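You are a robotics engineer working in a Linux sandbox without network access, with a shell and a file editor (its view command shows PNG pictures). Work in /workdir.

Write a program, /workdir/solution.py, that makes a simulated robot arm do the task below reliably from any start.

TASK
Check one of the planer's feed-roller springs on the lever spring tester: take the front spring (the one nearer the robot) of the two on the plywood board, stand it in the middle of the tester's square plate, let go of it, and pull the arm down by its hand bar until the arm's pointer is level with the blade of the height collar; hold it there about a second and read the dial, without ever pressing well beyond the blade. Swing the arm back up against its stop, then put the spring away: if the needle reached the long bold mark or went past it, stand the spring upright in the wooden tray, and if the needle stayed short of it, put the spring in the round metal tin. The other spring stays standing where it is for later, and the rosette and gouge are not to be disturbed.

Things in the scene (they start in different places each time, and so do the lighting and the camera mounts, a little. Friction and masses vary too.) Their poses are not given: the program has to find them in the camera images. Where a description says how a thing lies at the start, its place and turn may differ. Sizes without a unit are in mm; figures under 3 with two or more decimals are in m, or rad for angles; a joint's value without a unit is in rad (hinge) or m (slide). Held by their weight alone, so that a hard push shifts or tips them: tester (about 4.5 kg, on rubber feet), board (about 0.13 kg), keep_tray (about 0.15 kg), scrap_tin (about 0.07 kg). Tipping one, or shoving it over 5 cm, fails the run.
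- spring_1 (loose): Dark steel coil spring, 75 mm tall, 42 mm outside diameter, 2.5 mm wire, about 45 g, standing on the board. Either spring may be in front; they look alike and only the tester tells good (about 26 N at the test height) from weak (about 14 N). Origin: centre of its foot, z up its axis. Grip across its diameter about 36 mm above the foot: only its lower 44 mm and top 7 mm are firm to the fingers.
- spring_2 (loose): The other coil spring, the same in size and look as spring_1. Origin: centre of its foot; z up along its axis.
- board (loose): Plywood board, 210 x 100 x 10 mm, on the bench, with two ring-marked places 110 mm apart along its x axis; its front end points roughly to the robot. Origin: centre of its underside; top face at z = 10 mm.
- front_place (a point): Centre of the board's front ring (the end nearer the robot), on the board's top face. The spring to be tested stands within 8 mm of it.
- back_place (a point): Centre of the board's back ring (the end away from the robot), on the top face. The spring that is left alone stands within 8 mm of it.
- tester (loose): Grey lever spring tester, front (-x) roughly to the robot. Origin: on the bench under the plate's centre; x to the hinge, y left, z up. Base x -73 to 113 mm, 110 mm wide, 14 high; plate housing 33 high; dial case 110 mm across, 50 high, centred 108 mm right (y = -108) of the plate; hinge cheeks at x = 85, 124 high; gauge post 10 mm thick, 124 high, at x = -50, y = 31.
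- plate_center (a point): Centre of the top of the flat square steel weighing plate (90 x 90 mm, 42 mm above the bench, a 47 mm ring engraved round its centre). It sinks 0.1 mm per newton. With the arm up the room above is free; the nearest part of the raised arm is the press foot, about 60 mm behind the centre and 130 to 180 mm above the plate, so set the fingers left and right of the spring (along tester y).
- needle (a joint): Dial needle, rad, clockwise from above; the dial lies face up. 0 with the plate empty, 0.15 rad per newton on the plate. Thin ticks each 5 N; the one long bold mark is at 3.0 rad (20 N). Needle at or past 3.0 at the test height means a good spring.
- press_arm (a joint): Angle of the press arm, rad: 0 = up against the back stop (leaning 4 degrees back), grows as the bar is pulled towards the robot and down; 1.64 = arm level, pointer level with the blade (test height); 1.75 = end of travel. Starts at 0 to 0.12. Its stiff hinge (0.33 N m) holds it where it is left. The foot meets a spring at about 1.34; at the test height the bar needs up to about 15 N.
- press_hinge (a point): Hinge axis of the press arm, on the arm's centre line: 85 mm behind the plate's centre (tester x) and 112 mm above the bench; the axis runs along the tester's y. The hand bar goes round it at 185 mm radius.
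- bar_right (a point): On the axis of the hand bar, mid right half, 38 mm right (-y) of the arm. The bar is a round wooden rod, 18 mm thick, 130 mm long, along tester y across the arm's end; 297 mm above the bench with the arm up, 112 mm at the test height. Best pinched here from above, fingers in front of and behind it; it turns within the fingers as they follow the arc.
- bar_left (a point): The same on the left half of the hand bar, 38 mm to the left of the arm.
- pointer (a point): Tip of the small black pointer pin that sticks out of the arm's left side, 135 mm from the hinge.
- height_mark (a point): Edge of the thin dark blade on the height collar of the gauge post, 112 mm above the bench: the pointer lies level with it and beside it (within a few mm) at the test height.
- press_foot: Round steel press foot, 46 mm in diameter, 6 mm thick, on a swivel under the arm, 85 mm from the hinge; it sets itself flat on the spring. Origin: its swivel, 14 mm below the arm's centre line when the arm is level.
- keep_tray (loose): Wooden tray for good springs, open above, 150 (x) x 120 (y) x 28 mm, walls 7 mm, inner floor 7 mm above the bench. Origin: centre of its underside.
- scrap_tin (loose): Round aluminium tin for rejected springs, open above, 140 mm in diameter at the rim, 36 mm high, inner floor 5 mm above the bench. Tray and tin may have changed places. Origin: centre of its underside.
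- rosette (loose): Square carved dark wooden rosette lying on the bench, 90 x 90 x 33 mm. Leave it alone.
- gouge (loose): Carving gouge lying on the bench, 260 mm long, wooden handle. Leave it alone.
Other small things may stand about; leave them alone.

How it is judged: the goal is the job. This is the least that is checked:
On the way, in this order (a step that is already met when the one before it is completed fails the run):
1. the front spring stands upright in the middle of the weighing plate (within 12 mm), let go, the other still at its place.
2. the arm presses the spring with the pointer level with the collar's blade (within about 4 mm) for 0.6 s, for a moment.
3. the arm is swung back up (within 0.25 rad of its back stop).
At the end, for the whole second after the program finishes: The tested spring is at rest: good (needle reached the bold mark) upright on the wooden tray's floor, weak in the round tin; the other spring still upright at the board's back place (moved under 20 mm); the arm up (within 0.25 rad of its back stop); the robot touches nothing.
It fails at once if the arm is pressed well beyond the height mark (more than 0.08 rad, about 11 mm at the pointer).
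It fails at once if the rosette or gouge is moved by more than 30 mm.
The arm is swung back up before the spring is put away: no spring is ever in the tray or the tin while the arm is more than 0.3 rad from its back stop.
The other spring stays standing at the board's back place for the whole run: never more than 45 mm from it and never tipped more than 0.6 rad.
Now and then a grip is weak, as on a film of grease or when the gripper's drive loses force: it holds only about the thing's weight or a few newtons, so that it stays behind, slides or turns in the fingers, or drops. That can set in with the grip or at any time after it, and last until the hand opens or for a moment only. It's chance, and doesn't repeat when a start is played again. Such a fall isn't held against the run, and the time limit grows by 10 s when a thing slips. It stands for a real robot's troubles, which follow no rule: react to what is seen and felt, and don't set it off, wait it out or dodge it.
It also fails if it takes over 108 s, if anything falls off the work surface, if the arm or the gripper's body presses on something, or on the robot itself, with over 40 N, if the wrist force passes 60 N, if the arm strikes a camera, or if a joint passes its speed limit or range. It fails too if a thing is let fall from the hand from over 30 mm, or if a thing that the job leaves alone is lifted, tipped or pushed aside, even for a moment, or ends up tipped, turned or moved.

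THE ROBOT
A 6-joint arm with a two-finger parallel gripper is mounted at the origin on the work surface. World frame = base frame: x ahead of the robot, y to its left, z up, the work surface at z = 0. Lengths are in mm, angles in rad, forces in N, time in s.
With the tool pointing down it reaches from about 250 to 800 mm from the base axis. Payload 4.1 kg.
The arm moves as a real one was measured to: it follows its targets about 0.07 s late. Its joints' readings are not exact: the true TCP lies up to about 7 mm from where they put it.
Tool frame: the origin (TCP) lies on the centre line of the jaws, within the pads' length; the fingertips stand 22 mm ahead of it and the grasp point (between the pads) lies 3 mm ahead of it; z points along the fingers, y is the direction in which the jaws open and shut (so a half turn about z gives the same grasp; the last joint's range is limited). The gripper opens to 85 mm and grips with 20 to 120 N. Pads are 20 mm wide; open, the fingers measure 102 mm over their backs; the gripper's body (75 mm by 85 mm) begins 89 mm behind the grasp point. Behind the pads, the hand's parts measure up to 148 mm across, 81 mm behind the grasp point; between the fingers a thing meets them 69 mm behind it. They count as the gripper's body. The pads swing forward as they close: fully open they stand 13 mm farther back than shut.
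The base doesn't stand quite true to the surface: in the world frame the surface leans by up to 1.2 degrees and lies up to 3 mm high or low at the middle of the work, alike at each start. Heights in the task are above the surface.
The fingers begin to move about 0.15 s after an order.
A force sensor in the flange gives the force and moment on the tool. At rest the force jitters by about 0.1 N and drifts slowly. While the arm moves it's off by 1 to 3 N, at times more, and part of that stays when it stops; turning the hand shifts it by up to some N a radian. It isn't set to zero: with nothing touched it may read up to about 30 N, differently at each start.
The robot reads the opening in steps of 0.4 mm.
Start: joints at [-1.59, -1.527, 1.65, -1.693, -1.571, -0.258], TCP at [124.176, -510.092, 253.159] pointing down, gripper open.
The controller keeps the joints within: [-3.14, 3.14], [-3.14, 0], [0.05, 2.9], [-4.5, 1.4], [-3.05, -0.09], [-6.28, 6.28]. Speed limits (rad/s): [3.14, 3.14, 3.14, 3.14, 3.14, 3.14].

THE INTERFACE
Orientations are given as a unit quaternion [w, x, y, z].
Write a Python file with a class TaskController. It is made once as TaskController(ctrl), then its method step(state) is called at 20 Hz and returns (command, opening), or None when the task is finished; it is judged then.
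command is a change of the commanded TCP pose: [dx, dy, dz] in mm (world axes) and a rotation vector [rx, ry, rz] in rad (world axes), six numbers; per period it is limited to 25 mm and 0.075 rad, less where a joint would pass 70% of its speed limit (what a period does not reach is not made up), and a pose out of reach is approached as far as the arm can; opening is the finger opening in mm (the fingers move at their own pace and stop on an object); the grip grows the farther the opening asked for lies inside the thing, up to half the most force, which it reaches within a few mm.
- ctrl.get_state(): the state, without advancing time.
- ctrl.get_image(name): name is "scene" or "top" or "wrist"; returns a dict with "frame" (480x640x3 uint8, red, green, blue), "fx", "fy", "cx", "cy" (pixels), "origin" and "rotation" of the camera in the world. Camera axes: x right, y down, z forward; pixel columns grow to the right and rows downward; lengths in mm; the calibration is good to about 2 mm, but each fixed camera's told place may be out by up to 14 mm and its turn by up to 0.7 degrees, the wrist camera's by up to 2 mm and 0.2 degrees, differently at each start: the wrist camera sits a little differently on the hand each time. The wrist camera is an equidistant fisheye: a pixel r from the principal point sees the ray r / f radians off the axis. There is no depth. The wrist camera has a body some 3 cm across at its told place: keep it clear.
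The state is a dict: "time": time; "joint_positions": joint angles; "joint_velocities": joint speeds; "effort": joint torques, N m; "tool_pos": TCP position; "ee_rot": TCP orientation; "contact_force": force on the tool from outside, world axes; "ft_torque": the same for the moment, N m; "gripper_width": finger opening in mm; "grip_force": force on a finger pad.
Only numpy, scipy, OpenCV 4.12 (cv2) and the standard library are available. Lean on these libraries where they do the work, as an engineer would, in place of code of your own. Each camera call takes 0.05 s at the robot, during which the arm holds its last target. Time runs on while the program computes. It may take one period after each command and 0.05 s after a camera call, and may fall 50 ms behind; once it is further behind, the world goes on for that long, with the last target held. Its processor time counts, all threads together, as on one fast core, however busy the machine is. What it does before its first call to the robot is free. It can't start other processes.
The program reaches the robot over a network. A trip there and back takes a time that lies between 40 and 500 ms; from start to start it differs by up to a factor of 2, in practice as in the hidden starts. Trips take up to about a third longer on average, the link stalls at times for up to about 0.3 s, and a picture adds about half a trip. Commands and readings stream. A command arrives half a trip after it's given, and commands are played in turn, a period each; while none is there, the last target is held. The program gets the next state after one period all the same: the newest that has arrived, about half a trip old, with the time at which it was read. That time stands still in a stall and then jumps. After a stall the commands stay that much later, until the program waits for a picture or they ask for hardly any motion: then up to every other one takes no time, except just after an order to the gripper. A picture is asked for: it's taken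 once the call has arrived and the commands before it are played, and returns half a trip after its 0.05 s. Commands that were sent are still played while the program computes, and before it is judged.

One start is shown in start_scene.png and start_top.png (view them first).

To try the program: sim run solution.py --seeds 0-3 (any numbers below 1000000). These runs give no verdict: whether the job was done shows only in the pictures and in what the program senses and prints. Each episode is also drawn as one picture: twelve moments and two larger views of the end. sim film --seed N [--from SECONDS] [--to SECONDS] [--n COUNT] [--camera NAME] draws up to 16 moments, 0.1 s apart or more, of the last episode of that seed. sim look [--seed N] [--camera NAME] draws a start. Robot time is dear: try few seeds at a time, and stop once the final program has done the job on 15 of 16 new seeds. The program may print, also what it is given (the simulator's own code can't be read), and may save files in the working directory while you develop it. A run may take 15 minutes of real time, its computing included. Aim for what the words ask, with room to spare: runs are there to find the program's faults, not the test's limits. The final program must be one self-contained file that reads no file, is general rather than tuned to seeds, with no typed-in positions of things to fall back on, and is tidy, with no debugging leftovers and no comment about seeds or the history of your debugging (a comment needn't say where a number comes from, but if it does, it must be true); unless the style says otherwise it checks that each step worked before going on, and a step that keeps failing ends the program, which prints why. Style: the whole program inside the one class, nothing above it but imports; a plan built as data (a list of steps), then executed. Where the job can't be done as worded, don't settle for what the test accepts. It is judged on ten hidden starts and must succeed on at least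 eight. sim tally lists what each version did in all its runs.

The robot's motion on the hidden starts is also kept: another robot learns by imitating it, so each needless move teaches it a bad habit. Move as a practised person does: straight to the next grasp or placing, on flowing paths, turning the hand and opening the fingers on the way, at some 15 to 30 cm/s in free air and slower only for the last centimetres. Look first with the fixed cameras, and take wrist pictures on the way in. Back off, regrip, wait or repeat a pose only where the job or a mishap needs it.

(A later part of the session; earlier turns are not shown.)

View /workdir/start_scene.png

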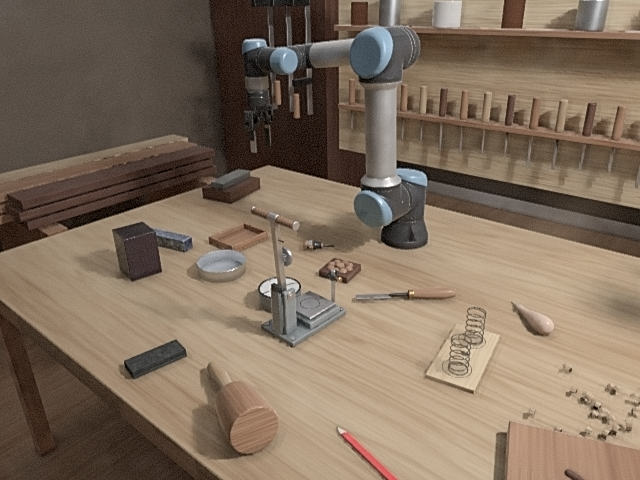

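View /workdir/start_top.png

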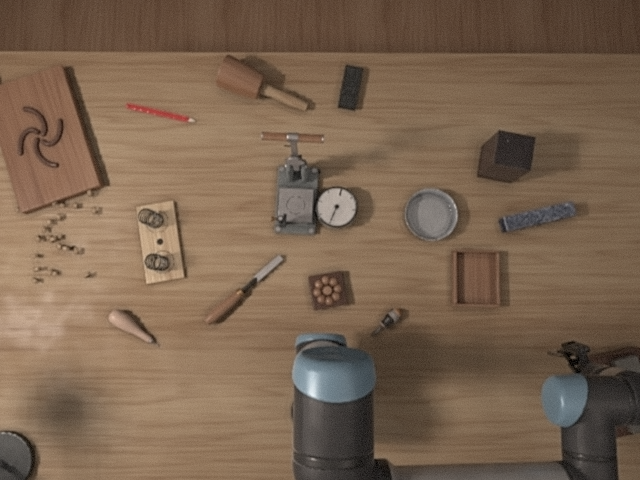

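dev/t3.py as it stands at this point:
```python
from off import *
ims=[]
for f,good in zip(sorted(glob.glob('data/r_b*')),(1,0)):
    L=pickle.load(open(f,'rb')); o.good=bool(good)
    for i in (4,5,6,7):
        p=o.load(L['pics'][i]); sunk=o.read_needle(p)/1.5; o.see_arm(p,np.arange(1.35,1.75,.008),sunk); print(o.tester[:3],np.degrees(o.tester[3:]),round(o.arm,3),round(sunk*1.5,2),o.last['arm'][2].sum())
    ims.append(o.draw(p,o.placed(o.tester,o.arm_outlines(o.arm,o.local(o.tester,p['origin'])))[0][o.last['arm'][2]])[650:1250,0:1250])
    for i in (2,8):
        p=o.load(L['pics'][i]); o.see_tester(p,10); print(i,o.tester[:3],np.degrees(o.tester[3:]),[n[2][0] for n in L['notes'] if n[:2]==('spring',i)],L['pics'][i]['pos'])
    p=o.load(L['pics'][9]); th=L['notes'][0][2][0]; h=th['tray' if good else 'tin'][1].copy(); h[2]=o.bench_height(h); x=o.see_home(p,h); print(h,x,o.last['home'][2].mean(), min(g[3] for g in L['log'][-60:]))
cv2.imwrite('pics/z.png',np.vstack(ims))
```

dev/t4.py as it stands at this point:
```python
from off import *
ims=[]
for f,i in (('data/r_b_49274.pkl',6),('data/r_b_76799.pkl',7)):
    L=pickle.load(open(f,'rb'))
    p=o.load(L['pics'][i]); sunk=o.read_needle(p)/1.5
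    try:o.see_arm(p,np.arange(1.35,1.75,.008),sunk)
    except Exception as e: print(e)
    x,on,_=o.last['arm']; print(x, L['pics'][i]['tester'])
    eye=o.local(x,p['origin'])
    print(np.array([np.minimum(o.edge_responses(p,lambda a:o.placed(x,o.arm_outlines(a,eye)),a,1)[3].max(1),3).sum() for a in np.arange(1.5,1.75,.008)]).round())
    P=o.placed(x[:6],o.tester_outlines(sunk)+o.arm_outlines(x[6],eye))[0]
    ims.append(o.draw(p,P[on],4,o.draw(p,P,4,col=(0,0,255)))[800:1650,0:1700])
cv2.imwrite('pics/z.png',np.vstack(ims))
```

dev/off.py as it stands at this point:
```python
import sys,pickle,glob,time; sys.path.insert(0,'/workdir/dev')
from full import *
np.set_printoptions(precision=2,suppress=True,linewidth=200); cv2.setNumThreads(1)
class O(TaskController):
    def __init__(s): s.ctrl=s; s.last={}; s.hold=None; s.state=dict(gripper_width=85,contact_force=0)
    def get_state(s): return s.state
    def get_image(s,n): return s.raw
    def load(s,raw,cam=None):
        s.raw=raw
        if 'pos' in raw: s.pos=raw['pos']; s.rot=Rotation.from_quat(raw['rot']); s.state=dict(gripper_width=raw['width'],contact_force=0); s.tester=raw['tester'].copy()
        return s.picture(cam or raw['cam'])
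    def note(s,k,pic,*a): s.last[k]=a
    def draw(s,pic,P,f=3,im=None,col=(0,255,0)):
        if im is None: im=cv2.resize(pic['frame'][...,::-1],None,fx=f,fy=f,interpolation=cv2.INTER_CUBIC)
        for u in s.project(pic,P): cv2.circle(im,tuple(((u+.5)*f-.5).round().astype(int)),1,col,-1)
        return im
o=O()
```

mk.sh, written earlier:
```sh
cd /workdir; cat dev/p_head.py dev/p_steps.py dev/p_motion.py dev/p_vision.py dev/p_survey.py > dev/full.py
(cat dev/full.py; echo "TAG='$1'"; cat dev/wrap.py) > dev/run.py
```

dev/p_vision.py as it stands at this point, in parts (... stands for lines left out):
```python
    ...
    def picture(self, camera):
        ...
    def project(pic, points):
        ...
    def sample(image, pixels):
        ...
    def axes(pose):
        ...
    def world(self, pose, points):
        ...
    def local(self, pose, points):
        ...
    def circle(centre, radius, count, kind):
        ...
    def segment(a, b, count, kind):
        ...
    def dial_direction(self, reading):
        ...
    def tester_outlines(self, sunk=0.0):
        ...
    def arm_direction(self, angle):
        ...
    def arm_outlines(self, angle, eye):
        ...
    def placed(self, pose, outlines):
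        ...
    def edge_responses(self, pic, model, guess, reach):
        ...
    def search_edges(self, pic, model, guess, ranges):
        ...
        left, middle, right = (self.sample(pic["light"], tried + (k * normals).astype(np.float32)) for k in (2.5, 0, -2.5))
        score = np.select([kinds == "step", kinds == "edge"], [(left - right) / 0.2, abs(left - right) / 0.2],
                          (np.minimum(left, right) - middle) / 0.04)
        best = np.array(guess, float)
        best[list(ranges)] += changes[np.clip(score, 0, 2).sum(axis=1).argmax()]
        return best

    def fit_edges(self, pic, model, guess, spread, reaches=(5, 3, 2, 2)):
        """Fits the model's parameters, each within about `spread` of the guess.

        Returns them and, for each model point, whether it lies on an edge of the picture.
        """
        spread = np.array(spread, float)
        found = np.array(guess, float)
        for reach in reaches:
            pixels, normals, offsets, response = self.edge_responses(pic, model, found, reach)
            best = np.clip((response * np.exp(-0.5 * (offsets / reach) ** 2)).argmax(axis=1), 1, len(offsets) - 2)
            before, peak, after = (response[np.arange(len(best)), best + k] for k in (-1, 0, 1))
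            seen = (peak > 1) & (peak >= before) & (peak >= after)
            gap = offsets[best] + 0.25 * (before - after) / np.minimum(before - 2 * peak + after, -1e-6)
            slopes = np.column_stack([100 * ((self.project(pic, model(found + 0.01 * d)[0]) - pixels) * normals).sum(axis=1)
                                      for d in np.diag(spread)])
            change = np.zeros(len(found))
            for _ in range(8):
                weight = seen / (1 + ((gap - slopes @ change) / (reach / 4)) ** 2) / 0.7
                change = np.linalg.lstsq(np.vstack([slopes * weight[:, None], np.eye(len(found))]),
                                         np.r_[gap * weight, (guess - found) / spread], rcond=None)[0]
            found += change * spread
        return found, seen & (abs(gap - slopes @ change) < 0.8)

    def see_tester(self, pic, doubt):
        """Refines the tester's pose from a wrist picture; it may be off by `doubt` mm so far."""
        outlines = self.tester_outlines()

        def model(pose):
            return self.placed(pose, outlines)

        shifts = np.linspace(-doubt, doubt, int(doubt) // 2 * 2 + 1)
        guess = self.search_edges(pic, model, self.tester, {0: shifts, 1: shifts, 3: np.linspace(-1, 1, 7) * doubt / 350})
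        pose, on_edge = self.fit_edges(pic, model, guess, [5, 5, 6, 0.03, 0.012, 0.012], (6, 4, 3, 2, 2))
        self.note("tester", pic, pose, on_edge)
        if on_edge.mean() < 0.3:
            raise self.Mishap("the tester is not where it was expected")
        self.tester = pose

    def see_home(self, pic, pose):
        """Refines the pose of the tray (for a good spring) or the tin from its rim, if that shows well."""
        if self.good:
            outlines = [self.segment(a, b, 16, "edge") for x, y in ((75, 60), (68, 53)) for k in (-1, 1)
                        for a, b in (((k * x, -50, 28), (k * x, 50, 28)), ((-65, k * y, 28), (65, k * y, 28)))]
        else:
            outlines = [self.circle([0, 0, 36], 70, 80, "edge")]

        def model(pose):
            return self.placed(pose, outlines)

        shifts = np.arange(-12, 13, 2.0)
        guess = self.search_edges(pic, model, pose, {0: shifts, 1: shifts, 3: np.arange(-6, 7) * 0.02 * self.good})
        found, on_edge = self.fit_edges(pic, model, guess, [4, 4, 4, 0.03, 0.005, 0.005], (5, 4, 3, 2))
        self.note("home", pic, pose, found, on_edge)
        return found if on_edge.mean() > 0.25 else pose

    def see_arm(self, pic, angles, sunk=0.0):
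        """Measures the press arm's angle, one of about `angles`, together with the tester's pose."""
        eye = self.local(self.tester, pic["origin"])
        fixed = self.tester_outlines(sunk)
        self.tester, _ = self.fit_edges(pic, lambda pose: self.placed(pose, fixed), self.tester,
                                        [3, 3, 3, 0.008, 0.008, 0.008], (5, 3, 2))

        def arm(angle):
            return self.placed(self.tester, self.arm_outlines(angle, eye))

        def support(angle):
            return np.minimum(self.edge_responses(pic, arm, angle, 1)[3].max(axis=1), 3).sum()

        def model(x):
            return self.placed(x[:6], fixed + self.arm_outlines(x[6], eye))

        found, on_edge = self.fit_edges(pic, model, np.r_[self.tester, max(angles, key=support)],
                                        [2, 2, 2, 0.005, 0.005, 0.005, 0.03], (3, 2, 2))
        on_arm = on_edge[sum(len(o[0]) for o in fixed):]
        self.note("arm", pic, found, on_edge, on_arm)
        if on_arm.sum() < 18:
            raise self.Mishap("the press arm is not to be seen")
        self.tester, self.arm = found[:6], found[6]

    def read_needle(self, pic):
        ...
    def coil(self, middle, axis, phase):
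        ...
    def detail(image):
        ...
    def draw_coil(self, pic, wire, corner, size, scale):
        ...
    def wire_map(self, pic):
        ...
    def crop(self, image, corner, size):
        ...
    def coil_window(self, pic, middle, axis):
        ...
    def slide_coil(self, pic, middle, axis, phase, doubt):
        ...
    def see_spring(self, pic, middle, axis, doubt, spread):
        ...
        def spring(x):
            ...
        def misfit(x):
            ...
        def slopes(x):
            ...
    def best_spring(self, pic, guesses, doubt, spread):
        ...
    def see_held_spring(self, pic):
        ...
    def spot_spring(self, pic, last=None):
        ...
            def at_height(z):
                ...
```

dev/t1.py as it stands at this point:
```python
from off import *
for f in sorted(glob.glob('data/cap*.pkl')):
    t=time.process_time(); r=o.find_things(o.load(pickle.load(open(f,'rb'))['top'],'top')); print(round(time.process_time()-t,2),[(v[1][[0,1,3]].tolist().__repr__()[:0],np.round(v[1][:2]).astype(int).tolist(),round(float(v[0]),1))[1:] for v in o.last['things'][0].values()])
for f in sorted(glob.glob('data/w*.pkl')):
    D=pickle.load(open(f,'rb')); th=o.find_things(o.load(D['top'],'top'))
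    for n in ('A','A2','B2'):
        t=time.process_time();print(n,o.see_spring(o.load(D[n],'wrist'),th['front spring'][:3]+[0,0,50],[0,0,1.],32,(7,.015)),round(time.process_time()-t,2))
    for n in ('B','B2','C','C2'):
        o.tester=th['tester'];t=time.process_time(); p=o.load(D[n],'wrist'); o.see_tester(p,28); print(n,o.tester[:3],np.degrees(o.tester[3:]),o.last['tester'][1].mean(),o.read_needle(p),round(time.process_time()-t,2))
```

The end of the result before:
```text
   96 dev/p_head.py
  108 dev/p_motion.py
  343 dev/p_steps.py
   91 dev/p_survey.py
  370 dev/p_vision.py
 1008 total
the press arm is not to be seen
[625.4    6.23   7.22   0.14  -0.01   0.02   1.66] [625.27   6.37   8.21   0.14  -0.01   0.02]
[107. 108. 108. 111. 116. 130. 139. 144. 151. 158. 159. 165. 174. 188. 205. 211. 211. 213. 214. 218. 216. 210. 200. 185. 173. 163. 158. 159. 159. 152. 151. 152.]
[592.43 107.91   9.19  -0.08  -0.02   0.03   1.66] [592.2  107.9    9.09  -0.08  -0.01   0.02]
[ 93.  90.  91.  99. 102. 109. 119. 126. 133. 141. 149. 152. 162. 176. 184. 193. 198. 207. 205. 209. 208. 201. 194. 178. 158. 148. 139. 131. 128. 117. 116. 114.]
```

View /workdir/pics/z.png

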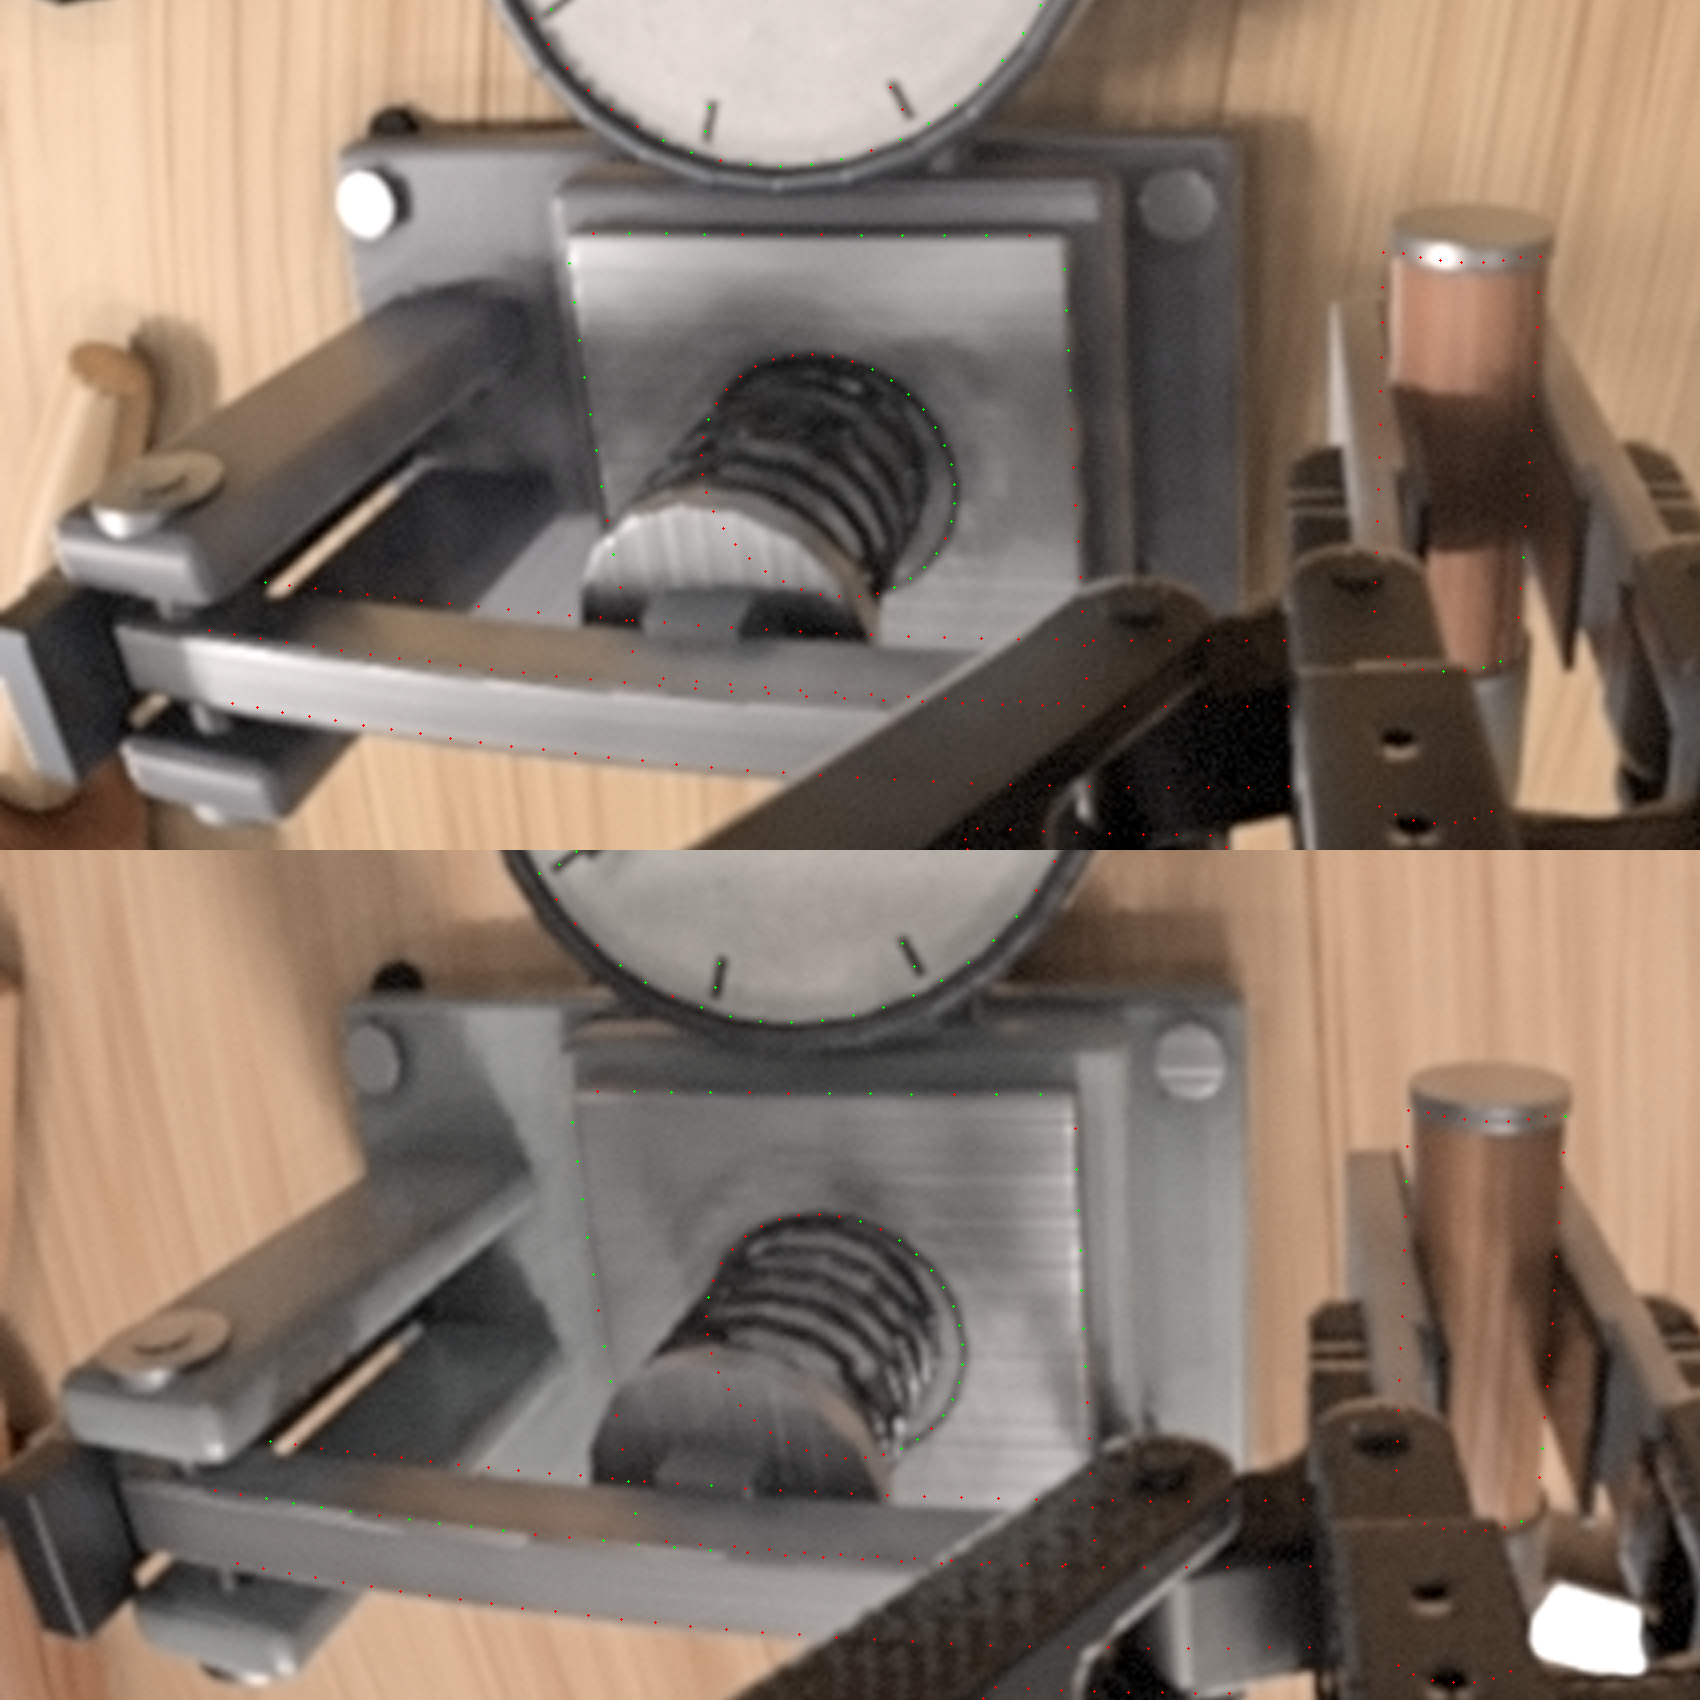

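```bash
cd /workdir; python3 - <<'E'
s=open('dev/p_vision.py').read()
a=s.index("            best = np.clip((response"); b=s.index("            gap = offsets")
s=s[:a]+'''            inner = response[:, 1:-1]
            peaks = (inner > 1) & (inner >= response[:, :-2]) & (inner >= response[:, 2:])
            seen = peaks.any(axis=1)
            best = (peaks * inner * np.exp(-0.5 * (offsets[1:-1] / reach) ** 2)).argmax(axis=1) + 1
            before, peak, after = (response[np.arange(len(best)), best + k] for k in (-1, 0, 1))
'''+s[b:]
s=s.replace("0.03], (3, 2, 2))","0.03], (5, 4, 3, 2.5))").replace("0.008], (5, 3, 2))","0.008], (5, 3))").replace("(6, 4, 3, 2, 2))","(6, 4, 3, 2.5))").replace(", reaches=(5, 3, 2, 2))",", reaches)").replace("(5, 4, 3, 2))","(5, 4, 3, 2.5))")
open('dev/p_vision.py','w').write(s)
E
sh dev/mk.sh c; python3 dev/t3.py; python3 dev/t4.py >/dev/null;  sim run dev/run.py --seeds 2-5
```

View /workdir/pics/z.png

```text
[625.24   6.21   7.91] [ 8.03 -0.66  0.92] 1.558 2.94 62
[625.04   6.32   8.25] [ 8.16 -0.45  1.  ] 1.654 4.17 66
[624.79   6.22   8.32] [ 8.16 -0.32  0.99] 1.652 4.16 65
[624.72   6.24   8.39] [ 8.2  -0.33  1.06] 1.646 4.06 63
2 [624.14   3.27   4.94] [ 7.62 -0.95 -0.05] [array([601.32,  27.79, 193.83])] [601.69  27.66 193.05]
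8 [623.55   3.94   5.86] [ 7.57 -1.16  0.21] [array([624.67,   1.72,  81.35])] [601.83  -7.65 185.35]
[ 466.48 -247.74    2.43    0.15    0.      0.  ] [ 471.05 -249.89   -1.3     0.11    0.     -0.  ] 0.3984375 41.452696520321396
[592.53 107.83   8.69] [-4.6  -0.88  1.22] 1.552 1.59 43
[592.37 107.84   9.08] [-4.55 -0.76  1.38] 1.646 2.29 38
[591.57 108.44  10.8 ] [-4.08 -1.    2.17] 1.664 2.26 47
[591.75 108.39  10.76] [-4.13 -1.08  2.15] 1.659 2.23 41
2 [591.68 107.45   8.3 ] [-4.47 -0.73  0.8 ] [array([573.02, 135.57, 194.29])] [574.04 134.18 193.1 ]
8 [592.2  107.27   8.27] [-4.54 -0.83  0.84] [array([592.05, 104.01,  87.45])] [566.33  98.25 189.43]
[ 375.61 -270.79   -3.37    0.      0.      0.  ] [ 381.28 -268.56   -2.79   -0.     -0.     -0.  ] 0.575 42.1296850825406
seed 2: ran (28.91 s, 1.0 s of it while the program computed)
  peaks (forces smoothed over 0.04 s; joint_speed as a share of its limit): {'wrist_N': 25.07, 'joint_speed': 0.52}
  printed:
    /workdir/data/r_c_67594.pkl
    {'tester': 5.0, 'tin': 1.8, 'tray': 2.4, 'board': 3.0, 'front spring': 4.0, 'back spring': 3.0}
    4.3 spring 1 [578.72 290.22  54.8 ] [-0.01 -0.01  1.  ] 1.006 0.825
    7.4 tester 2 [633.85  35.48   7.48  -2.85  -0.58   0.99] (146, 186)
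    7.4 spring 2 [615.29  58.1  193.71] [-0.01 -0.    1.  ] 1.056 0.855
    in hand [ 0.77  0.4  -1.41  0.01 -0.   -1.  ]
    release: dz to expected -1.0 push 5.5
    11.7 arm 3 [634.33  37.13   8.22  -2.96  -0.99   1.01   9.9 ] (201, 327) (71, 141)
    11.7 spring 3 [632.58  33.94  88.37] [-0.01  0.02  1.  ] 0.811 0.702
    15.2 arm 4 [634.58  35.66   7.7   -2.99  -0.82   1.42 161.3 ] (169, 327) (48, 141)
      hand 1.660 arm 1.613 needle 2.06 [ 0.03 -1.48] [-7.34 -7.36  8.1 ]
    15.9 arm 5 [634.54  35.74   8.13  -2.92  -0.89   1.61 164.82] (165, 327) (42, 141)
      hand 1.688 arm 1.648 needle 2.27 [ 0.19 -1.65] [-8.14 -6.73  8.87]
    16.7 arm 6 [634.68  35.72   7.88  -3.    -0.87   1.55 164.01] (170, 327) (47, 141)
      hand 1.688 arm 1.640 needle 2.28 [ 0.19 -1.65] [-7.46 -6.63  9.02]
    The dial shows 15.2 N with the arm at 1.640: a weak spring.
    21.9 spring 7 [634.17  32.85  86.03] [-0.01 -0.    1.  ] 1.152 0.671
    25.2 home 8 [ 507.98 -301.15   -3.08    0.      0.      0.  ] [ 508.44 -297.54   -2.83    0.      0.07    0.09] (43, 80)
    25.2 spring 8 [ 508.   -300.08  107.18] [-0.01 -0.    1.  ] 0.989 0.831
    in hand [ 0.04  1.07 -0.26  0.01 -0.   -1.  ]
    release: dz to expected 4.4 push 20.6
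    27.5 spring 9 [ 508.65 -299.33   41.98] [-0. -0.  1.] 0.959 0.795
    Done: the spring is in the tin.
seed 3: ran (28.31 s, 1.04 s of it while the program computed)
  peaks (forces smoothed over 0.04 s; joint_speed as a share of its limit): {'wrist_N': 17.97, 'joint_speed': 0.5}
  printed:
    /workdir/data/r_c_79700.pkl
    {'tester': 5.2, 'tin': 1.8, 'tray': 2.1, 'board': 3.4, 'front spring': 4.1, 'back spring': 3.7}
    4.0 spring 1 [527.54 243.43  54.41] [-0.01 -0.    1.  ] 2.998 0.807
    7.0 tester 2 [609.83  38.44   8.44   8.1   -0.83   0.76] (148, 186)
    7.0 spring 2 [585.56  59.28 193.21] [-0.01 -0.    1.  ] 3.049 0.841
    in hand [ 1.05  0.55 -1.3   0.01 -0.   -1.  ]
    release: dz to expected -1.5 push 6.4
    11.3 arm 3 [611.23  39.71   6.52   8.22  -0.94   0.57  11.06] (207, 327) (74, 141)
    11.3 spring 3 [610.67  36.55  88.19] [-0.01  0.01  1.  ] 3.315 0.724
    14.9 arm 4 [612.01  38.21   8.93   8.1   -1.06   0.95 161.14] (151, 327) (44, 141)
      hand 1.660 arm 1.611 needle 1.99 [ 0.25 -0.67] [-10.78  -5.73   8.65]
    15.5 arm 5 [612.18  38.29   8.83   8.06  -1.14   1.09 163.31] (148, 327) (37, 141)
      hand 1.690 arm 1.633 needle 2.21 [ 0.57 -0.75] [-9.7  -5.19  9.87]
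    16.4 arm 6 [612.2   38.31   8.87   8.06  -1.17   1.09 163.27] (147, 327) (36, 141)
      hand 1.690 arm 1.633 needle 2.21 [ 0.57 -0.75] [-9.44 -5.1   9.67]
    The dial shows 14.7 N with the arm at 1.633: a weak spring.
    21.4 spring 7 [609.99  36.11  83.76] [-0.01  0.01  1.  ] 2.548 0.713
    24.6 home 8 [ 666.48 -276.19    2.98    0.      0.      0.  ] [ 664.26 -271.47    0.62   -0.      0.01    0.08] (41, 80)
    24.6 spring 8 [ 665.28 -276.3   115.76] [-0.01 -0.01  1.  ] 3.121 0.851
    in hand [ 1.2   0.05 -2.78  0.01 -0.   -1.  ]
    release: dz to expected 4.0 push 14.8
    26.9 spring 9 [ 665.56 -272.37   42.74] [-0.01 -0.    1.  ] 2.382 0.852
    Done: the spring is in the tin.
seed 4: ran (29.36 s, 1.02 s of it while the program computed)
  peaks (forces smoothed over 0.04 s; joint_speed as a share of its limit): {'wrist_N': 38.82, 'joint_speed': 0.56}
  printed:
    /workdir/data/r_c_51972.pkl
    {'tester': 5.4, 'tin': 1.8, 'tray': 1.9, 'board': 3.3, 'front spring': 4.0, 'back spring': 3.6}
    4.4 spring 1 [431.5  310.61  53.04] [-0.01 -0.01  1.  ] 0.255 0.808
    7.8 tester 2 [581.36   6.08   5.04 -20.41  -0.55   1.12] (142, 186)
    7.8 spring 2 [567.82  41.52 191.1 ] [-0.  0.  1.] 0.484 0.87
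    in hand [ 1.79  0.54 -0.56  0.    0.   -1.  ]
    release: dz to expected -0.4 push 4.9
    12.1 arm 3 [583.56   5.75   5.87 -20.24  -0.69   1.36   7.14] (195, 327) (59, 141)
    12.1 spring 3 [582.82   1.3   86.12] [-0.02  0.02  1.  ] 0.05 0.744
    15.7 arm 4 [583.22   4.82   6.32 -20.3   -0.6    1.64 159.81] (164, 327) (43, 141)
      hand 1.660 arm 1.598 needle 3.58 [ 0.49 -1.6 ] [-12.11  -8.39  12.74]
    16.4 arm 5 [583.18   4.84   6.13 -20.32  -0.42   1.78 163.81] (155, 327) (35, 141)
      hand 1.704 arm 1.638 needle 4.09 [ 0.97 -1.88] [-12.72  -7.51  14.48]
    17.3 arm 6 [583.11   4.92   6.3  -20.28  -0.36   1.84 163.61] (156, 327) (36, 141)
      hand 1.704 arm 1.636 needle 4.09 [ 0.97 -1.88] [-12.52  -7.84  14.53]
    The dial shows 27.3 N with the arm at 1.636: a good spring.
    22.3 spring 7 [580.06   2.93  83.58] [-0.01 -0.    1.  ] 0.518 0.681
    25.6 home 8 [ 362.97 -281.83   -5.46    8.59    0.      0.  ] [ 360.76 -280.2    -5.77    5.35   -0.04   -0.  ] (47, 128)
    25.6 spring 8 [ 363.09 -280.84  105.39] [-0.01 -0.    1.  ] 0.46 0.834
    in hand [ 0.24  0.97 -0.85  0.   -0.   -1.  ]
    release: dz to expected 4.7 push 35.2
    27.9 spring 9 [ 360.4  -282.85   39.88] [ 0. -0.  1.] 0.077 0.789
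    Done: the spring is in the tray.
seed 5: ran (30.47 s, 1.0 s of it while the program computed)
  peaks (forces smoothed over 0.04 s; joint_speed as a share of its limit): {'wrist_N': 44.54, 'joint_speed': 0.49}
  printed:
    /workdir/data/r_c_63466.pkl
    {'tester': 4.1, 'tin': 1.8, 'tray': 2.1, 'board': 2.8, 'front spring': 3.2, 'back spring': 2.7}
    4.8 spring 1 [414.35 449.65  55.18] [-0.01 -0.01  1.  ] 2.64 0.825
    8.1 tester 2 [524.67 142.24   6.47   1.2   -0.71   0.8 ] (151, 186)
    8.1 spring 2 [501.53 168.46 193.04] [-0.01 -0.01  1.  ] 2.573 0.812
    in hand [ 0.49  0.36 -0.36  0.01 -0.   -1.  ]
    release: dz to expected -1.1 push 5.9
    12.6 arm 3 [527.62 141.04   7.3    1.25  -0.75   0.82   5.28] (216, 327) (69, 141)
    12.6 spring 3 [525.92 138.29  87.75] [-0.    0.01  1.  ] 3.752 0.604
    16.4 arm 4 [527.73 139.48   7.03   1.36  -0.96   0.92 161.52] (164, 327) (60, 141)
      hand 1.660 arm 1.615 needle 2.04 [ 0.08 -0.94] [-8.06 -6.13  8.61]
    17.1 arm 5 [527.59 139.62   7.32   1.37  -0.82   1.02 164.21] (162, 327) (57, 141)
      hand 1.686 arm 1.642 needle 2.22 [ 0.26 -1.05] [-8.24 -5.67  9.44]
    18.0 arm 6 [527.35 139.58   7.24   1.45  -0.74   1.   164.07] (163, 327) (59, 141)
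      hand 1.686 arm 1.641 needle 2.22 [ 0.26 -1.05] [-8.37 -6.01  9.74]
    The dial shows 14.8 N with the arm at 1.641: a weak spring.
    23.0 spring 7 [524.47 139.92  83.98] [-0.    0.01  1.  ] 2.19 0.664
    26.6 home 8 [ 370.39 -233.39   -1.35    0.      0.      0.  ] [ 374.38 -234.25   -4.62   -0.      0.03    0.04] (46, 80)
    26.6 spring 8 [ 371.21 -231.82  109.86] [-0.01 -0.    1.  ] 2.625 0.825
    in hand [-0.85  1.55 -1.21  0.01 -0.   -1.  ]
    release: dz to expected 4.1 push 35.5
    29.0 spring 9 [ 373.91 -236.74   39.2 ] [-0.01  0.    1.  ] 2.038 0.843
    Done: the spring is in the tin.
seed 2 drawn, picture: /workdir/pics/film_27_2.png
seed 3 drawn, picture: /workdir/pics/film_27_3.png
seed 4 drawn, picture: /workdir/pics/film_27_4.png
seed 5 drawn, picture: /workdir/pics/film_27_5.png
4 run
```

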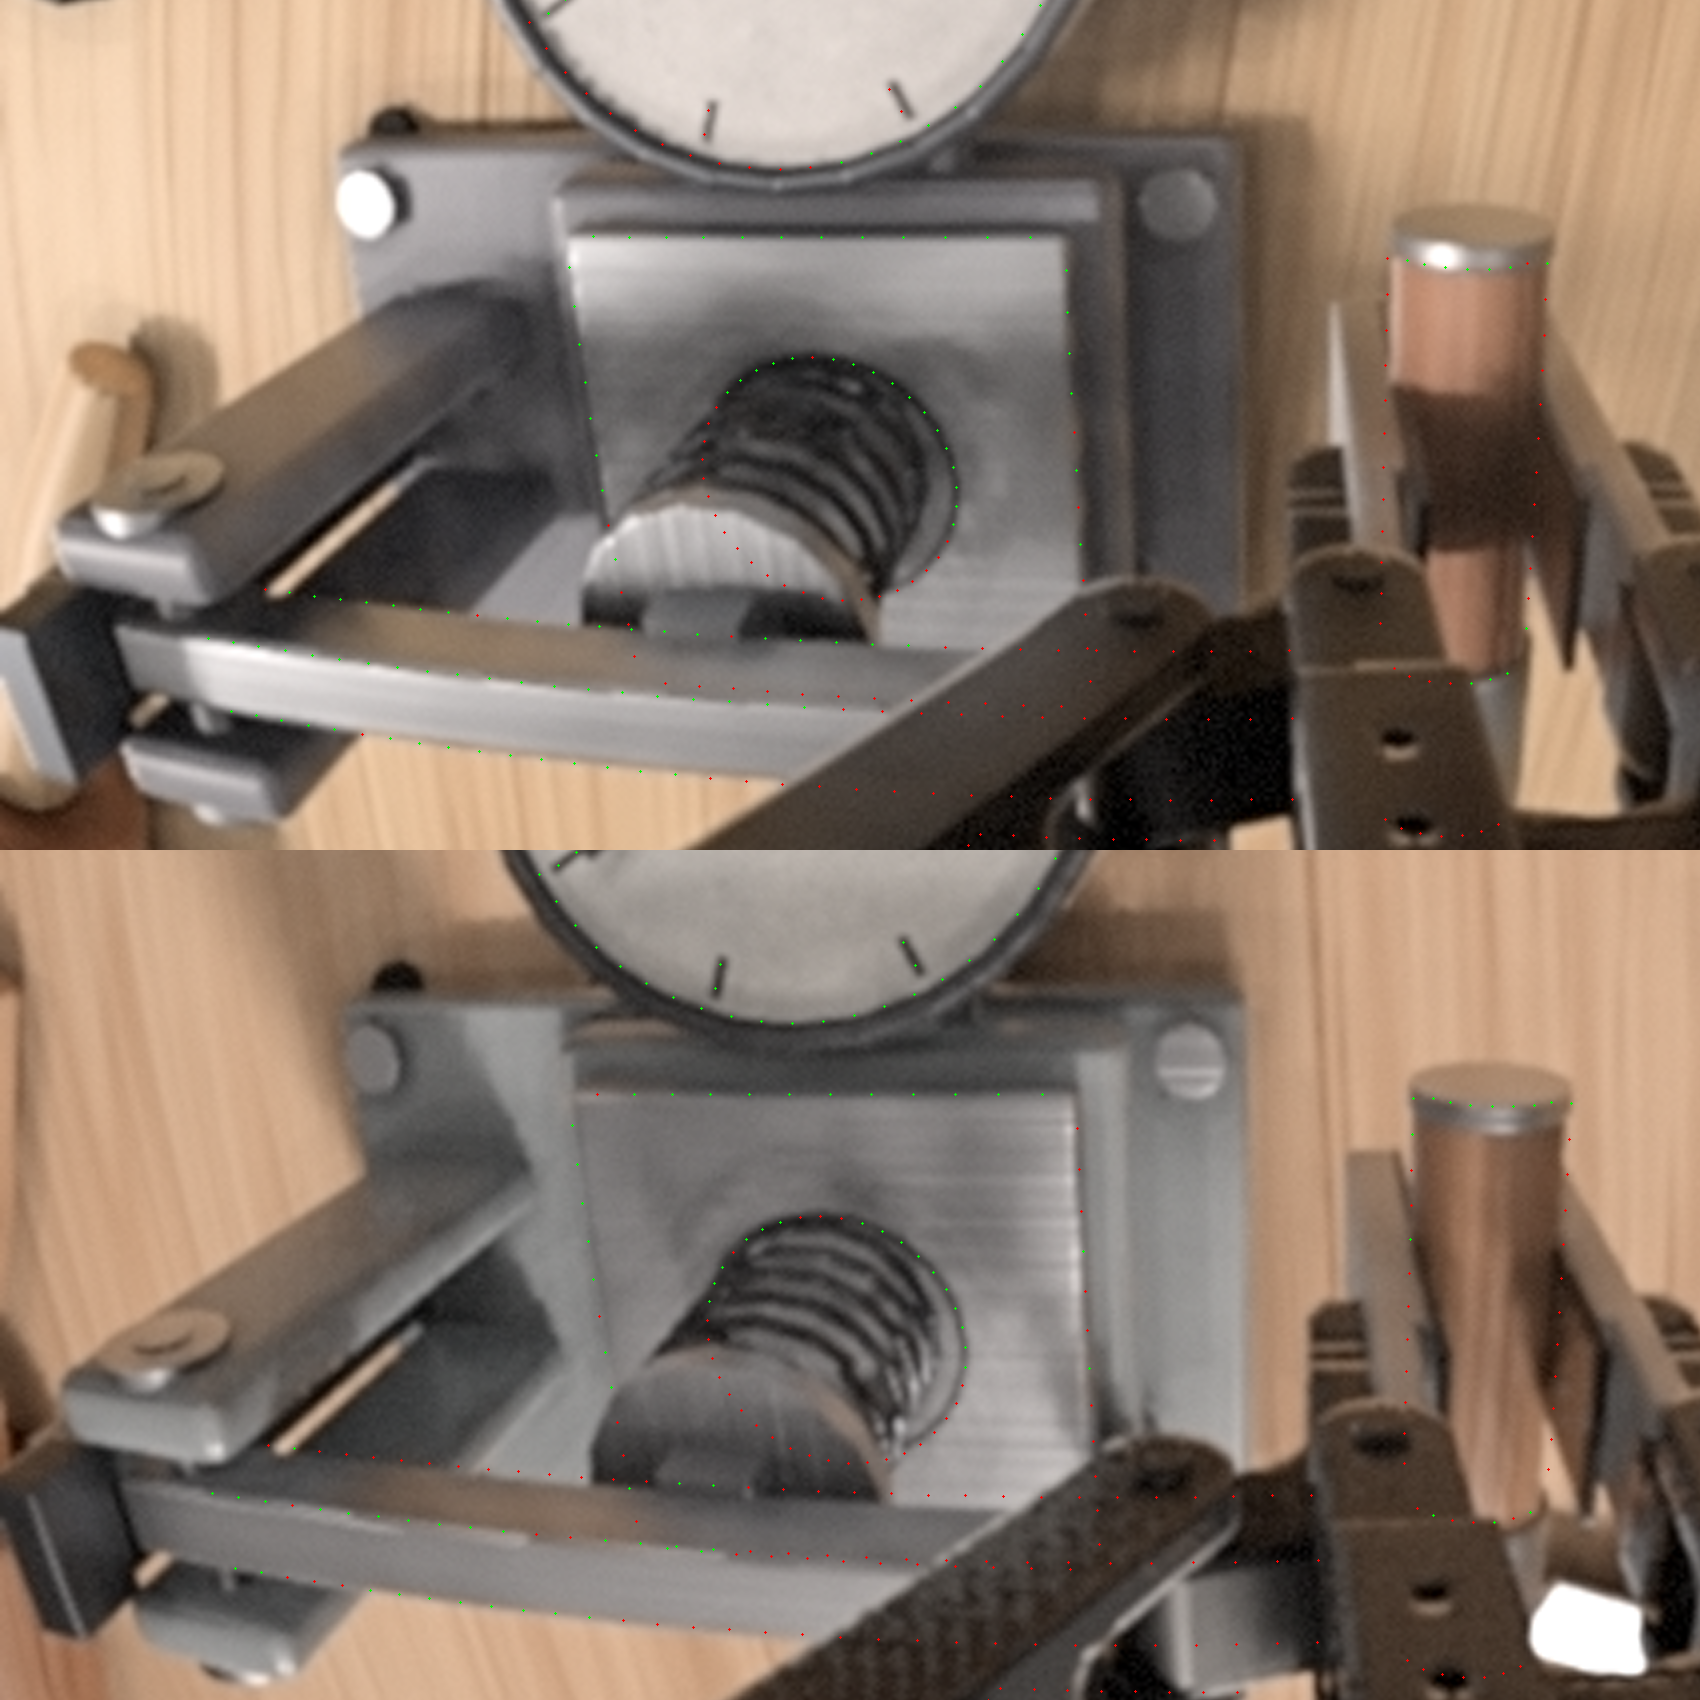

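```bash
cd /workdir; cat > dev/ba2.py <<'E'
from off import *
from scipy.sparse import lil_matrix
names='f k1 cx cy asp rd zd rr zf a0 hp bx0 bx1 by0 by1 hw hh0 hh1 ye yf ys rb rs dy'.split()
g0=np.array([0,0,0,0,0,50,47,23.5,47,2.79,44.6,-72.1,-37.2,17.4,34.9,6.2,8,8,-65,-62.7,11.5,9,10,-108.])
gs=np.array([.02,.03,5,5,.005,1,3,.3,3,.05,.5,2,2,2,2,1,1,1,1,1,1,.3,1,.3])
if len(sys.argv)>1: gs[:5]=np.where([n in sys.argv[1].split(',') for n in names[:5]],gs[:5],1e-6)
class B(O):
    g=g0.copy()
    def project(s,pic,pts):
        uv=O.project(pic,pts); c=np.array([pic['cx'],pic['cy']]); r2=(((uv-c)/372)**2).sum(-1,keepdims=True); g=s.g
        return c+g[2:4]+(uv-c)*(1+g[0]+g[1]*r2)*[1,1+g[4]]
    def model(s,v,x):
        rd,zd,rr,zf,a0,hp,bx0,bx1,by0,by1,hw,hh0,hh1,ye,yf,ys,rb,rs,dy=s.g[5:]; top=42-v['sunk']
        L=[s.circle([0,dy,zd],rd,60,'step'),s.circle([0,0,top],rr,40 if v['ring'] else 1,'line')]
        for side in (-hp,hp): L+=[s.segment((side,-39,top),(side,39,top),12,'edge'),s.segment((-39,side,top),(39,side,top),12,'edge')]
        for k in range(7):
            u=np.array([np.cos(a0-.75*k),np.sin(a0-.75*k),0]); c=np.array([0,dy,zf]); L.append(s.segment(c+u*(33 if k==4 else 42),c+46*u,5 if k==4 else 2,'line'))
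        for a,b,n in (((bx0,19.5),(bx0,33),6),((-70,by0),(-39,by0),8),((bx1,19.5),(bx1,23),3),((-70,by1),(-64,by1),4)): L.append(s.segment((*a,112.5),(*b,112.5),n,'edge'))
        if v['arm']:
            out=s.arm_direction(x[6]); left=np.array([0,1.,0]); up=np.cross(left,out); H=s.HINGE
            if x[6]>1: L+=[s.segment(H+10*out+c,H+125*out+c,24,'edge') for c in (-hh0*up-hw*left,hh1*up-hw*left,hh1*up+hw*left)]
            bar=H+185*out; fa=(v['eye']-bar)*[1,0,1]; fa/=np.linalg.norm(fa); sd=np.cross(left,fa)
            L+=[s.segment(bar+k*sd-61*left,bar+k*sd-14*left,12,'edge') for k in (-rb,rb)]
            arc=np.linspace(-.8,.8,7)[:,None]
            for y,r in ((ye,9.3),(ye,-9.3),(yf,9.3),(-ys,rs),(ys,rs)): L.append((bar+y*left+r*(np.cos(arc)*fa+np.sin(arc)*sd),np.cos(arc)*sd-np.sin(arc)*fa,'edge'))
        return s.placed(x[:6],L)
o=B(); V=[]
for r,f in enumerate(sorted(glob.glob('data/r_[bc]*'))):
    L=pickle.load(open(f,'rb')); n=len(L['pics'])
    for i in (2,3,4,n-4,n-3):
        p=o.load(L['pics'][i]); nt=[x for x in L['notes'] if x[1]==i and x[0] in('arm','tester')]
        x=np.r_[nt[0][2][0],0][:7] if nt else np.r_[L['notes'][2][2][0],0]
        V.append(dict(p=p,x=x,run=r,i=i,arm=3<=i<=n-4,ring=i==2,sunk=max(o.read_needle(p),0)/1.5 if i>2 else 0,eye=o.local(x,p['origin'])))
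for r,f in enumerate(sorted(glob.glob('data/w*.pkl'))):
    D=pickle.load(open(f,'rb'))
    for n in ('B2','C2','A2'):
        p=o.load(D[n],'wrist'); t,a=D['r']['tester'][:2]
        if n=='B2': o.tester=np.array([*t,0,a,0,0])
        o.see_tester(p,28 if n=='B2' else 5); V.append(dict(p=p,x=np.r_[o.tester,0],run=10+r,i=n,arm=False,ring=True,sunk=0))
G=len(g0); runs=np.array([v['run'] for v in V])
for it in range(5):
    for v in V:
        m=lambda x:o.model(v,x)
        if it==0: v['x'],on=o.fit_edges(v['p'],m,v['x'],[3,3,3,.005,.005,.005,.01],(4,3,3))
        uv,n,off,R=o.edge_responses(v['p'],m,v['x'],3.5 if it<2 else 2.5); I=R[:,1:-1]; pk=(I>1.3)&(I>=R[:,:-2])&(I>=R[:,2:]); b=(pk*I*np.exp(-.5*(off[1:-1]/3)**2)).argmax(1)+1
        A,B_,C=(R[np.arange(len(b)),b+k] for k in (-1,0,1)); v['obs']=(uv+n*(off[b]+.25*(A-C)/np.minimum(A-2*B_+C,-1e-6))[:,None],n,pk.any(1))
    def rv(v,x): u,n,ok=v['obs']; return ((o.project(v['p'],o.model(v,x)[0])-u)*n).sum(1)[ok]
    for gn in range(4):
        rows=[];rs=[]; N=G+7*len(V)
        for k,v in enumerate(V):
            r=rv(v,v['x']); v['r']=r; J=np.zeros((len(r),N))
            for j in range(G): o.g[j]+=1e-4; J[:,j]=(rv(v,v['x'])-r)/1e-4; o.g[j]-=1e-4
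            for j in range(7): J[:,G+7*k+j]=(rv(v,v['x']+1e-5*np.eye(7)[j])-r)/1e-5
            w=1/np.sqrt(1+(r/(.8 if it<2 else .4))**2)/.5; rows.append(J*w[:,None]); rs.append(r*w)
        X=np.array([v['x'] for v in V]); J=np.zeros((G,N)); J[:,:G]=np.diag(1/gs); rows.append(J); rs.append((o.g-g0)/gs)
        M=np.eye(len(V))-(runs[:,None]==runs)/(runs[:,None]==runs).sum(1)
        for j,sg in enumerate([1.5,1.5,1,.004,.004,.004]):
            J=np.zeros((len(V),N)); J[:,G+j::7]=M/sg; rows.append(J); rs.append(M@X[:,j]/sg)
        J=np.vstack(rows); H=J.T@J+1e-3*np.eye(N); d=-np.linalg.solve(H,J.T@np.concatenate(rs)); o.g=o.g+d[:G]
        for k,v in enumerate(V): v['x']=v['x']+d[G+7*k:G+7*k+7]
    r=np.concatenate([v['r'] for v in V]); print(len(r),np.median(abs(r)),(abs(r)<.5).sum())
print({n:(round(float(a),4),round(float(b),3)) for n,a,b in zip(names,o.g,np.sqrt(np.diag(np.linalg.inv(H))))})
if len(sys.argv)<3:
  for v in V: print(v['run'],v['i'],v['x'][:3],np.degrees(v['x'][3:6]),round(v['x'][6],3),round(v['sunk']*1.5,2),round(np.median(abs(v['r'])),2))
E
export OMP_NUM_THREADS=1; (python3 dev/ba2.py none q > /tmp/o1 &  python3 dev/ba2.py f,k1 q > /tmp/o2 & python3 dev/ba2.py; wait); cat /tmp/o1 /tmp/o2
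```

```text
7205 0.22643521009532575 5394
7207 0.22187433934876802 5416
7049 0.19348497990544145 5467
7032 0.18880483846606402 5471
7028 0.18804578219004 5470
{'f': (-0.0022, 0.002), 'k1': (-0.0038, 0.002), 'cx': (-1.2995, 0.269), 'cy': (-0.6827, 0.265), 'asp': (0.0022, 0.0), 'rd': (49.878, 0.052), 'zd': (46.4541, 0.114), 'rr': (23.4148, 0.032), 'zf': (46.3272, 0.131), 'a0': (2.7944, 0.001), 'hp': (44.4566, 0.045), 'bx0': (-72.0605, 0.095), 'bx1': (-37.3911, 0.103), 'by0': (17.1669, 0.092), 'by1': (34.6082, 0.103), 'hw': (6.0901, 0.026), 'hh0': (7.0787, 0.142), 'hh1': (8.3035, 0.136), 'ye': (-65.3699, 0.124), 'yf': (-62.4194, 0.131), 'ys': (11.3841, 0.061), 'rb': (8.6384, 0.027), 'rs': (10.6832, 0.18), 'dy': (-108.1154, 0.107)}
0 2 [624.12   4.92   7.44] [ 7.69 -1.09  0.36] 0.0 0.0 0.17
0 3 [623.48   8.09   8.84] [ 7.82 -1.15  0.64] 0.081 0.23 0.17
0 4 [624.67   6.34   7.79] [ 7.88 -0.92  0.74] 1.567 2.94 0.3
0 7 [624.69   6.35   7.8 ] [ 7.96 -0.96  0.8 ] 1.648 4.06 0.27
0 8 [623.68   5.28   7.47] [ 7.59 -1.22  0.33] 0.0 0.0 0.21
1 2 [592.25 108.63   9.78] [-4.47 -0.85  0.91] 0.0 0.0 0.15
1 3 [591.15 109.46   9.93] [-4.41 -0.89  0.71] 0.084 0.13 0.2
1 4 [591.73 108.18   9.44] [-4.58 -0.98  1.03] 1.569 1.59 0.18
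1 7 [591.67 108.18   9.72] [-4.55 -0.96  1.13] 1.657 2.23 0.21
1 8 [592.46 108.44   9.76] [-4.46 -0.8   0.92] 0.0 0.04 0.18
2 2 [582.16   7.1    6.56] [-20.39  -0.64   1.21] 0.0 0.0 0.15
2 3 [582.15   6.63   6.82] [-20.27  -0.66   0.95] 0.065 0.08 0.18
2 4 [582.65   5.17   6.31] [-20.38  -0.57   1.22] 1.624 3.63 0.18
2 6 [582.68   5.15   6.21] [-20.37  -0.58   1.26] 1.666 4.09 0.18
2 7 [580.6    7.54   6.97] [-20.33  -0.64   1.39] 0.0 0.0 0.17
3 2 [525.1  143.52   7.98] [ 1.21 -0.82  0.91] 0.0 0.0 0.15
3 3 [526.04 141.65   8.87] [ 1.23 -0.86  0.74] 0.046 0.03 0.26
3 4 [526.91 139.91   7.96] [ 1.24 -0.77  0.85] 1.636 2.1 0.25
3 6 [526.83 139.83   7.6 ] [ 1.31 -0.75  0.77] 1.66 2.22 0.23
3 7 [525.57 143.43   7.88] [ 1.17 -0.86  0.92] 0.0 0.13 0.22
4 2 [634.34  36.75   9.14] [-2.84 -0.73  1.18] 0.0 0.0 0.16
4 3 [632.62  38.11  10.22] [-3.1  -0.66  1.27] 0.1 0.11 0.23
4 4 [633.74  35.98   8.47] [-3.04 -0.71  1.18] 1.637 2.13 0.23
4 6 [633.9   35.99   8.61] [-3.08 -0.8   1.25] 1.664 2.27 0.2
4 7 [634.5   36.71   9.2 ] [-2.8  -0.68  1.25] 0.0 0.05 0.17
5 2 [610.    39.79  10.16] [ 8.1  -0.94  0.91] 0.0 0.0 0.15
5 3 [610.06  40.06   9.52] [ 8.09 -0.95  0.53] 0.108 0.12 0.2
5 4 [611.34  38.46   9.51] [ 8.03 -1.05  0.92] 1.626 2.08 0.22
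5 6 [611.26  38.42   9.36] [ 8.08 -1.07  0.85] 1.655 2.21 0.21
5 7 [609.22  39.75   9.9 ] [ 8.13 -1.04  0.91] 0.0 0.03 0.14
10 B2 [610.14  39.17   9.68] [ 8.16 -0.89  0.82] 0.0 0.0 0.1
10 C2 [609.98  40.22   9.95] [ 8.08 -0.75  0.68] 0.0 0.0 0.19
10 A2 [607.9   39.18  10.  ] [ 8.22 -0.76  0.65] 0.0 0.0 0.19
11 B2 [624.11   4.5    7.76] [ 7.62 -0.92  0.46] 0.0 0.0 0.14
11 C2 [622.74   7.83   7.3 ] [ 7.93 -1.19  0.4 ] 0.0 0.0 0.12
11 A2 [621.91   3.55   8.05] [ 7.64 -1.04  0.5 ] 0.0 0.0 0.19
12 B2 [592.3  108.31   9.75] [-4.48 -0.82  0.93] 0.0 0.0 0.14
12 C2 [591.09 109.89  10.44] [-4.43 -0.8   0.92] 0.0 0.0 0.24
12 A2 [589.85 108.47  10.35] [-4.25 -0.91  0.92] 0.0 0.0 0.2
13 B2 [634.5   36.19   8.56] [-2.83 -0.74  1.04] 0.0 0.0 0.11
13 C2 [631.6   37.89   8.91] [-2.86 -0.66  0.69] 0.0 0.0 0.21
13 A2 [631.34  36.22   8.22] [-2.68 -0.64  0.96] 0.0 0.0 0.24
7205 0.22367791734484122 5380
7202 0.22062158157862072 5417
7046 0.19285658134251638 5456
7021 0.18949049744627175 5455
7023 0.1910061575709356 5459
{'f': (-0.0, 0.0), 'k1': (-0.0, 0.0), 'cx': (-0.0, 0.0), 'cy': (-0.0, 0.0), 'asp': (0.0, 0.0), 'rd': (49.8534, 0.039), 'zd': (46.364, 0.11), 'rr': (23.4031, 0.03), 'zf': (46.2832, 0.126), 'a0': (2.7946, 0.001), 'hp': (44.3996, 0.038), 'bx0': (-71.8267, 0.087), 'bx1': (-37.1055, 0.092), 'by0': (17.3398, 0.08), 'by1': (34.7707, 0.092), 'hw': (6.085, 0.026), 'hh0': (7.0643, 0.122), 'hh1': (8.2663, 0.113), 'ye': (-65.4363, 0.123), 'yf': (-62.488, 0.129), 'ys': (11.4662, 0.06), 'rb': (8.6243, 0.026), 'rs': (10.6667, 0.162), 'dy': (-108.0533, 0.088)}
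7205 0.22158002862399032 5380
7203 0.21798177866260712 5425
7043 0.19044964370504222 5452
7025 0.18671912863699994 5472
7018 0.18591347129591274 5473
{'f': (-0.0029, 0.002), 'k1': (-0.0023, 0.001), 'cx': (-0.0, 0.0), 'cy': (-0.0, 0.0), 'asp': (0.0, 0.0), 'rd': (49.9092, 0.048), 'zd': (46.3601, 0.111), 'rr': (23.4251, 0.032), 'zf': (46.2447, 0.126), 'a0': (2.7944, 0.001), 'hp': (44.443, 0.045), 'bx0': (-71.854, 0.088), 'bx1': (-37.1274, 0.093), 'by0': (17.2873, 0.085), 'by1': (34.7327, 0.097), 'hw': (6.099, 0.026), 'hh0': (7.0587, 0.134), 'hh1': (8.2772, 0.127), 'ye': (-65.4382, 0.123), 'yf': (-62.4952, 0.129), 'ys': (11.4354, 0.06), 'rb': (8.6142, 0.027), 'rs': (10.6172, 0.174), 'dy': (-108.1592, 0.104)}
```

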